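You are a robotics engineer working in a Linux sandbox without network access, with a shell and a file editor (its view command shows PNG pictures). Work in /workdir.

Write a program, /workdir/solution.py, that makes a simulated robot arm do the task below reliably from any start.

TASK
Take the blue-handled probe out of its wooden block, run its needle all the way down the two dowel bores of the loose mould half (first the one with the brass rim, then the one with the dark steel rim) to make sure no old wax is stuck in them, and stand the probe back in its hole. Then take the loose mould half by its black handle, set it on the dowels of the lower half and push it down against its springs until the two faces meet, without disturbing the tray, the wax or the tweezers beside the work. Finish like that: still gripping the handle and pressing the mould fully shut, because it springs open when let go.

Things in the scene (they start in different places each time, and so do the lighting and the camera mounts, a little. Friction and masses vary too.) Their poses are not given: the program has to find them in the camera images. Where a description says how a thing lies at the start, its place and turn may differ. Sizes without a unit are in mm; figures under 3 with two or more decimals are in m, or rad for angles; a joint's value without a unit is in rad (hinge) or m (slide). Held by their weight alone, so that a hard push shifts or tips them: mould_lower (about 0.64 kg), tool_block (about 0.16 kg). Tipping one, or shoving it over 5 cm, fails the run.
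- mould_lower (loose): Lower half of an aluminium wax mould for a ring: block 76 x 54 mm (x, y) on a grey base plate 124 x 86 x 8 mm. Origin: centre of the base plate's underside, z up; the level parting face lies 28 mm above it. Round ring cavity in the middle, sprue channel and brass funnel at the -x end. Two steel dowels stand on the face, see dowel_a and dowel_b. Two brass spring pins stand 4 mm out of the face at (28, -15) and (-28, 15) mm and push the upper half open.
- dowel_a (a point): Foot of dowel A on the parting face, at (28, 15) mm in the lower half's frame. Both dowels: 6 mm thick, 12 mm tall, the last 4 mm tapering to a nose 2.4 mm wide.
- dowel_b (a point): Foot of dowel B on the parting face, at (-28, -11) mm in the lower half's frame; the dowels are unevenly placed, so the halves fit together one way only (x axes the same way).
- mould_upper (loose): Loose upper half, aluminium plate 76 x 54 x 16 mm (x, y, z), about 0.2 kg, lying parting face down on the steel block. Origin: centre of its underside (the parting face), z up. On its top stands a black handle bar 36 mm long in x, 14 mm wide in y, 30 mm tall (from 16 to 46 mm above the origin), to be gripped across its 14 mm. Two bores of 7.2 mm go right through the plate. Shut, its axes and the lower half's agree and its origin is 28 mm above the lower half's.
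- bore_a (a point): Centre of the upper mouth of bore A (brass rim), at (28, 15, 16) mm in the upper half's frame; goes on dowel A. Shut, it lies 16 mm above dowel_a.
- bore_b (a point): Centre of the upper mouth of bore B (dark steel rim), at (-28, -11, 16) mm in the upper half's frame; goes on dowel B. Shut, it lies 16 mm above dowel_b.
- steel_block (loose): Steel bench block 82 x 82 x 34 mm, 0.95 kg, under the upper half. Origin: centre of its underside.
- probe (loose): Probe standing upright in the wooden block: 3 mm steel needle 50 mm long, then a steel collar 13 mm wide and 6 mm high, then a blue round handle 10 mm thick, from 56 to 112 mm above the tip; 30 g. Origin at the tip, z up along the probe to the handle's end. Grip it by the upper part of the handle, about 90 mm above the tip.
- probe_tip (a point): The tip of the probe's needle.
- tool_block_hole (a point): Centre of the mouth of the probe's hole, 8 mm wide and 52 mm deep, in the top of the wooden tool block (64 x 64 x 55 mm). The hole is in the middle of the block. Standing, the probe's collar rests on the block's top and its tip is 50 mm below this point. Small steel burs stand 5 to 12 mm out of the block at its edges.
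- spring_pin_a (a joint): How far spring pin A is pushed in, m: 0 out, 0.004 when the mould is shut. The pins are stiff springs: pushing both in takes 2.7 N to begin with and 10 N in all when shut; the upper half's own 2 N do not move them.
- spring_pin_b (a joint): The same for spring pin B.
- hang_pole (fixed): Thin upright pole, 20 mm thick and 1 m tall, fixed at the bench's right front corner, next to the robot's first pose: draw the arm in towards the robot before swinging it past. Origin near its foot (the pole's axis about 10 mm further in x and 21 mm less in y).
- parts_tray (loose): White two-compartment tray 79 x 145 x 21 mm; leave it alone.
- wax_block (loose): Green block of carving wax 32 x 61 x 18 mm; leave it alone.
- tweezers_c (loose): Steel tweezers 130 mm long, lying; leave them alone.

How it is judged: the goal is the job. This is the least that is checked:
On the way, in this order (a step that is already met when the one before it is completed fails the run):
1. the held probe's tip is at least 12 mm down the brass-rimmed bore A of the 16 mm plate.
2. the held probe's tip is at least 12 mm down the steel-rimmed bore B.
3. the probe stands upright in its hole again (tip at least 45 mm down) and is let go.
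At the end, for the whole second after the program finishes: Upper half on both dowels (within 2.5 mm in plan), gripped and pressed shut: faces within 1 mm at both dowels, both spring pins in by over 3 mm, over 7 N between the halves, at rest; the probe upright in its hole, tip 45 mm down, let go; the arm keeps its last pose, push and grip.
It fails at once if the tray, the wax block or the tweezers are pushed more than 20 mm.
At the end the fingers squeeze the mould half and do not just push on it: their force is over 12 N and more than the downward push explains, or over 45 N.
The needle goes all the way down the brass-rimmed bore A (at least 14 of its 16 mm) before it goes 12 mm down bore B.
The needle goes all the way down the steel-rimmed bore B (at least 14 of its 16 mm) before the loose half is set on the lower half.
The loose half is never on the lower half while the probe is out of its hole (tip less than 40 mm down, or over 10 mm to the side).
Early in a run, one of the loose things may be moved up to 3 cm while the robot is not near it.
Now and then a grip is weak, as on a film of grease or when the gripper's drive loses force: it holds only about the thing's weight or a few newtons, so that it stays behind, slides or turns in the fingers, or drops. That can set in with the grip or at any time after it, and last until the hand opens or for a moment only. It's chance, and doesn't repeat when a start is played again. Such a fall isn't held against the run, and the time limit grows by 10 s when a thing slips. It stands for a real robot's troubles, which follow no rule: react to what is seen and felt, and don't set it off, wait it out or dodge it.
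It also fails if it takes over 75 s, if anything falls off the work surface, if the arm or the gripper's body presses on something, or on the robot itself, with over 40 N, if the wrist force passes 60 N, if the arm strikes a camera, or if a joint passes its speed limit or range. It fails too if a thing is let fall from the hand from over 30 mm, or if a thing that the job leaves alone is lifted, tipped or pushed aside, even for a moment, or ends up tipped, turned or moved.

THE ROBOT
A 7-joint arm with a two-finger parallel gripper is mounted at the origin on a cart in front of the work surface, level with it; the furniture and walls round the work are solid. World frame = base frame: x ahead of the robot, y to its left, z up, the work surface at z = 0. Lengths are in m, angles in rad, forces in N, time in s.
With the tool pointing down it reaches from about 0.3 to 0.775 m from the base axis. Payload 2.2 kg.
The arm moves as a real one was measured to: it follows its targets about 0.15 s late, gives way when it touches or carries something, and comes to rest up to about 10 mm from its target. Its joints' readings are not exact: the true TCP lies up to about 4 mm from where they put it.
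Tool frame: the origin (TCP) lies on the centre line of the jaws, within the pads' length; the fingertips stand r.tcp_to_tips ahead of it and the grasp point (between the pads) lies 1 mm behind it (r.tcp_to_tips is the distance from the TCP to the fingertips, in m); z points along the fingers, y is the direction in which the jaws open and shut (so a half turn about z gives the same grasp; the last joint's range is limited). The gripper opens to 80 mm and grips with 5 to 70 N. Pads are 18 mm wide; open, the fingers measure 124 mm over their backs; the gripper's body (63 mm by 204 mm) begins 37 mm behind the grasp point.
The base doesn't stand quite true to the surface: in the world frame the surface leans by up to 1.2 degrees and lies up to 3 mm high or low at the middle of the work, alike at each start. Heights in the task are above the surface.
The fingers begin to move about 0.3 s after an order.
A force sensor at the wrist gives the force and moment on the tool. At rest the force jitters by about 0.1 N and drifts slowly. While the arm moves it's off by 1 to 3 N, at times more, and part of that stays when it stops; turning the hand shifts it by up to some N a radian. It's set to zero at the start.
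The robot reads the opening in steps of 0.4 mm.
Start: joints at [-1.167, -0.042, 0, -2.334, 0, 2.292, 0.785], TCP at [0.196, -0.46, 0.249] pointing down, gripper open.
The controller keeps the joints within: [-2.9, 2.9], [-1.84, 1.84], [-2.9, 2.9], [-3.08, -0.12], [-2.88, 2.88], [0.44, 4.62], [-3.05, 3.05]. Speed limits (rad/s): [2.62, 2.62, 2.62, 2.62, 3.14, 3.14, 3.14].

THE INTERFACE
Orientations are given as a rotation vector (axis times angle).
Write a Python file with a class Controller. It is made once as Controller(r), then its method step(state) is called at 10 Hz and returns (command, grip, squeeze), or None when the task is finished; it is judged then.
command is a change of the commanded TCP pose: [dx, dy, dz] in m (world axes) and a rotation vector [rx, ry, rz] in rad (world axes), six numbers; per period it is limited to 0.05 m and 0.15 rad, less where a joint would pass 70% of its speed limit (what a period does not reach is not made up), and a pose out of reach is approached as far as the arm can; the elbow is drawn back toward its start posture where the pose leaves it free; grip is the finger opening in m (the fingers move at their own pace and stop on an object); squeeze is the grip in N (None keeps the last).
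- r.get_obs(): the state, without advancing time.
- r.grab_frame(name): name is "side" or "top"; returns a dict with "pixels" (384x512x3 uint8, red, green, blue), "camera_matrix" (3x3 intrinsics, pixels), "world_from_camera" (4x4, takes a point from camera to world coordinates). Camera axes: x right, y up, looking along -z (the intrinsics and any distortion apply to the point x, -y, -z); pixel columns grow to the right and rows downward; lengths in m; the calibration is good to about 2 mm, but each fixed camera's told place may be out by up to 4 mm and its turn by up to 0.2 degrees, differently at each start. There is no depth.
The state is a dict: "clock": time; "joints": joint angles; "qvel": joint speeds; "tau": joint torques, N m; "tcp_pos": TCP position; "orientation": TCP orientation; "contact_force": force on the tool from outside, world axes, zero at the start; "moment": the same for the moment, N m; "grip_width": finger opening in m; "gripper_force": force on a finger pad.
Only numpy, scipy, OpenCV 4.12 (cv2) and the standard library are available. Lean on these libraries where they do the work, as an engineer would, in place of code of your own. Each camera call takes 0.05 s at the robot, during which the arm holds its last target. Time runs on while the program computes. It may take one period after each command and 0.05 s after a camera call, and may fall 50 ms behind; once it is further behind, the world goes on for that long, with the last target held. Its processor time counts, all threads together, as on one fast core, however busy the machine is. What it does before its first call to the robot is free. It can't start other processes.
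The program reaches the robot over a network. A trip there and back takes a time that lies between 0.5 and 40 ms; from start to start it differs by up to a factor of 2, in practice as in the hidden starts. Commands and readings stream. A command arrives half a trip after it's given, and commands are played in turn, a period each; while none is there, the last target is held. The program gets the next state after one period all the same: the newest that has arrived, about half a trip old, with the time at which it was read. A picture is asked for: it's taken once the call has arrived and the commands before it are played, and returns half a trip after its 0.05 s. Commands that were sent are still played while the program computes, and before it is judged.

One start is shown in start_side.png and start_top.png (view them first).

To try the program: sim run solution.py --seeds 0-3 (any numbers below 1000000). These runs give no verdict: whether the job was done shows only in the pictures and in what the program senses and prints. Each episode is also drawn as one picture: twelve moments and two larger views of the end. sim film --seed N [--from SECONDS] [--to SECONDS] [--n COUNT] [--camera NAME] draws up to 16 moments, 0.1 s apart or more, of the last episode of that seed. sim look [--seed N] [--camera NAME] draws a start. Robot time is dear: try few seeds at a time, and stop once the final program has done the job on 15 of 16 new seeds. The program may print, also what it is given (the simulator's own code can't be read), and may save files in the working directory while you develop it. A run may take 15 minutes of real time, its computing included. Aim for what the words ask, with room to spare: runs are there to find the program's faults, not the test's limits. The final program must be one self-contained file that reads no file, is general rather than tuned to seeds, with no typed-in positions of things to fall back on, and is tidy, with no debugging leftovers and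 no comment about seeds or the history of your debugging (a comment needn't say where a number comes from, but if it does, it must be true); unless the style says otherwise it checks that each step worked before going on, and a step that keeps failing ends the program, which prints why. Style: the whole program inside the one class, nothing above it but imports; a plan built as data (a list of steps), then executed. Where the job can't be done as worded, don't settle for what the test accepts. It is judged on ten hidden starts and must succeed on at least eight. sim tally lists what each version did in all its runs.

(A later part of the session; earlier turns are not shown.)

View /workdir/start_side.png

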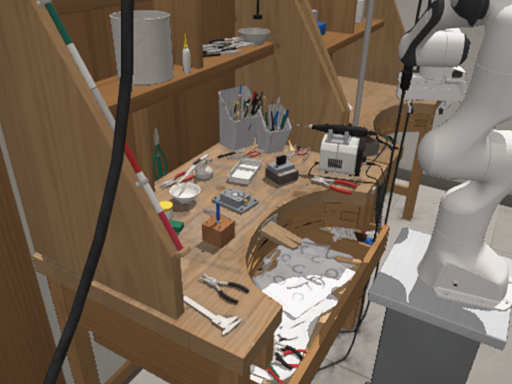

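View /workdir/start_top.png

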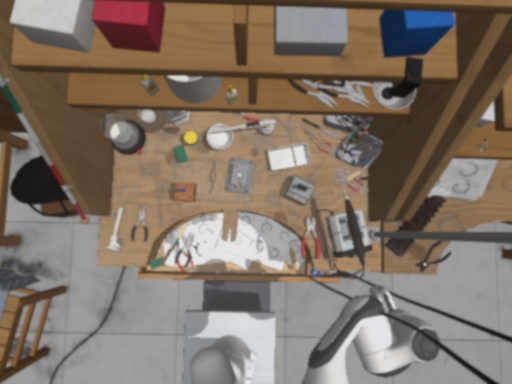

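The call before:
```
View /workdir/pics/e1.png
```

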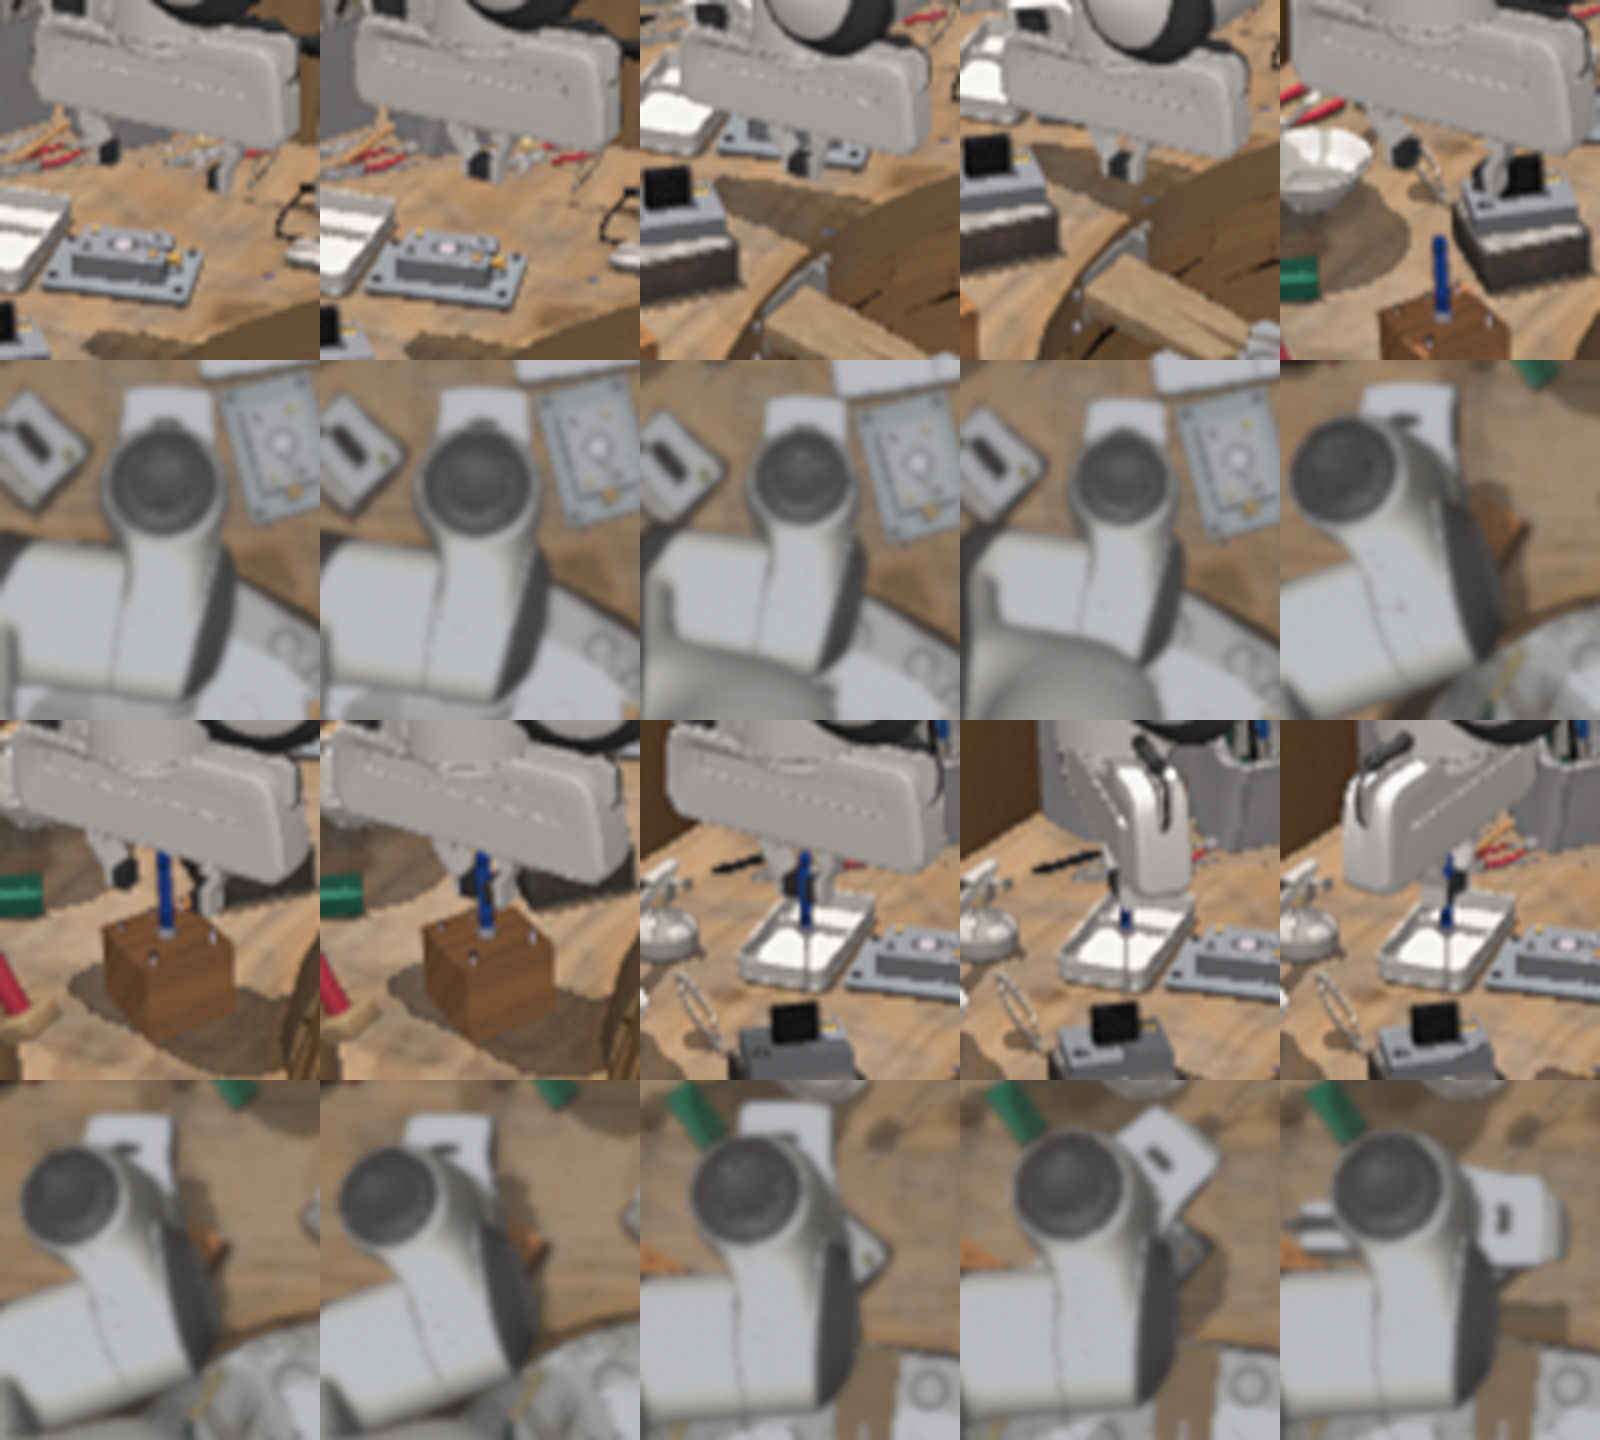

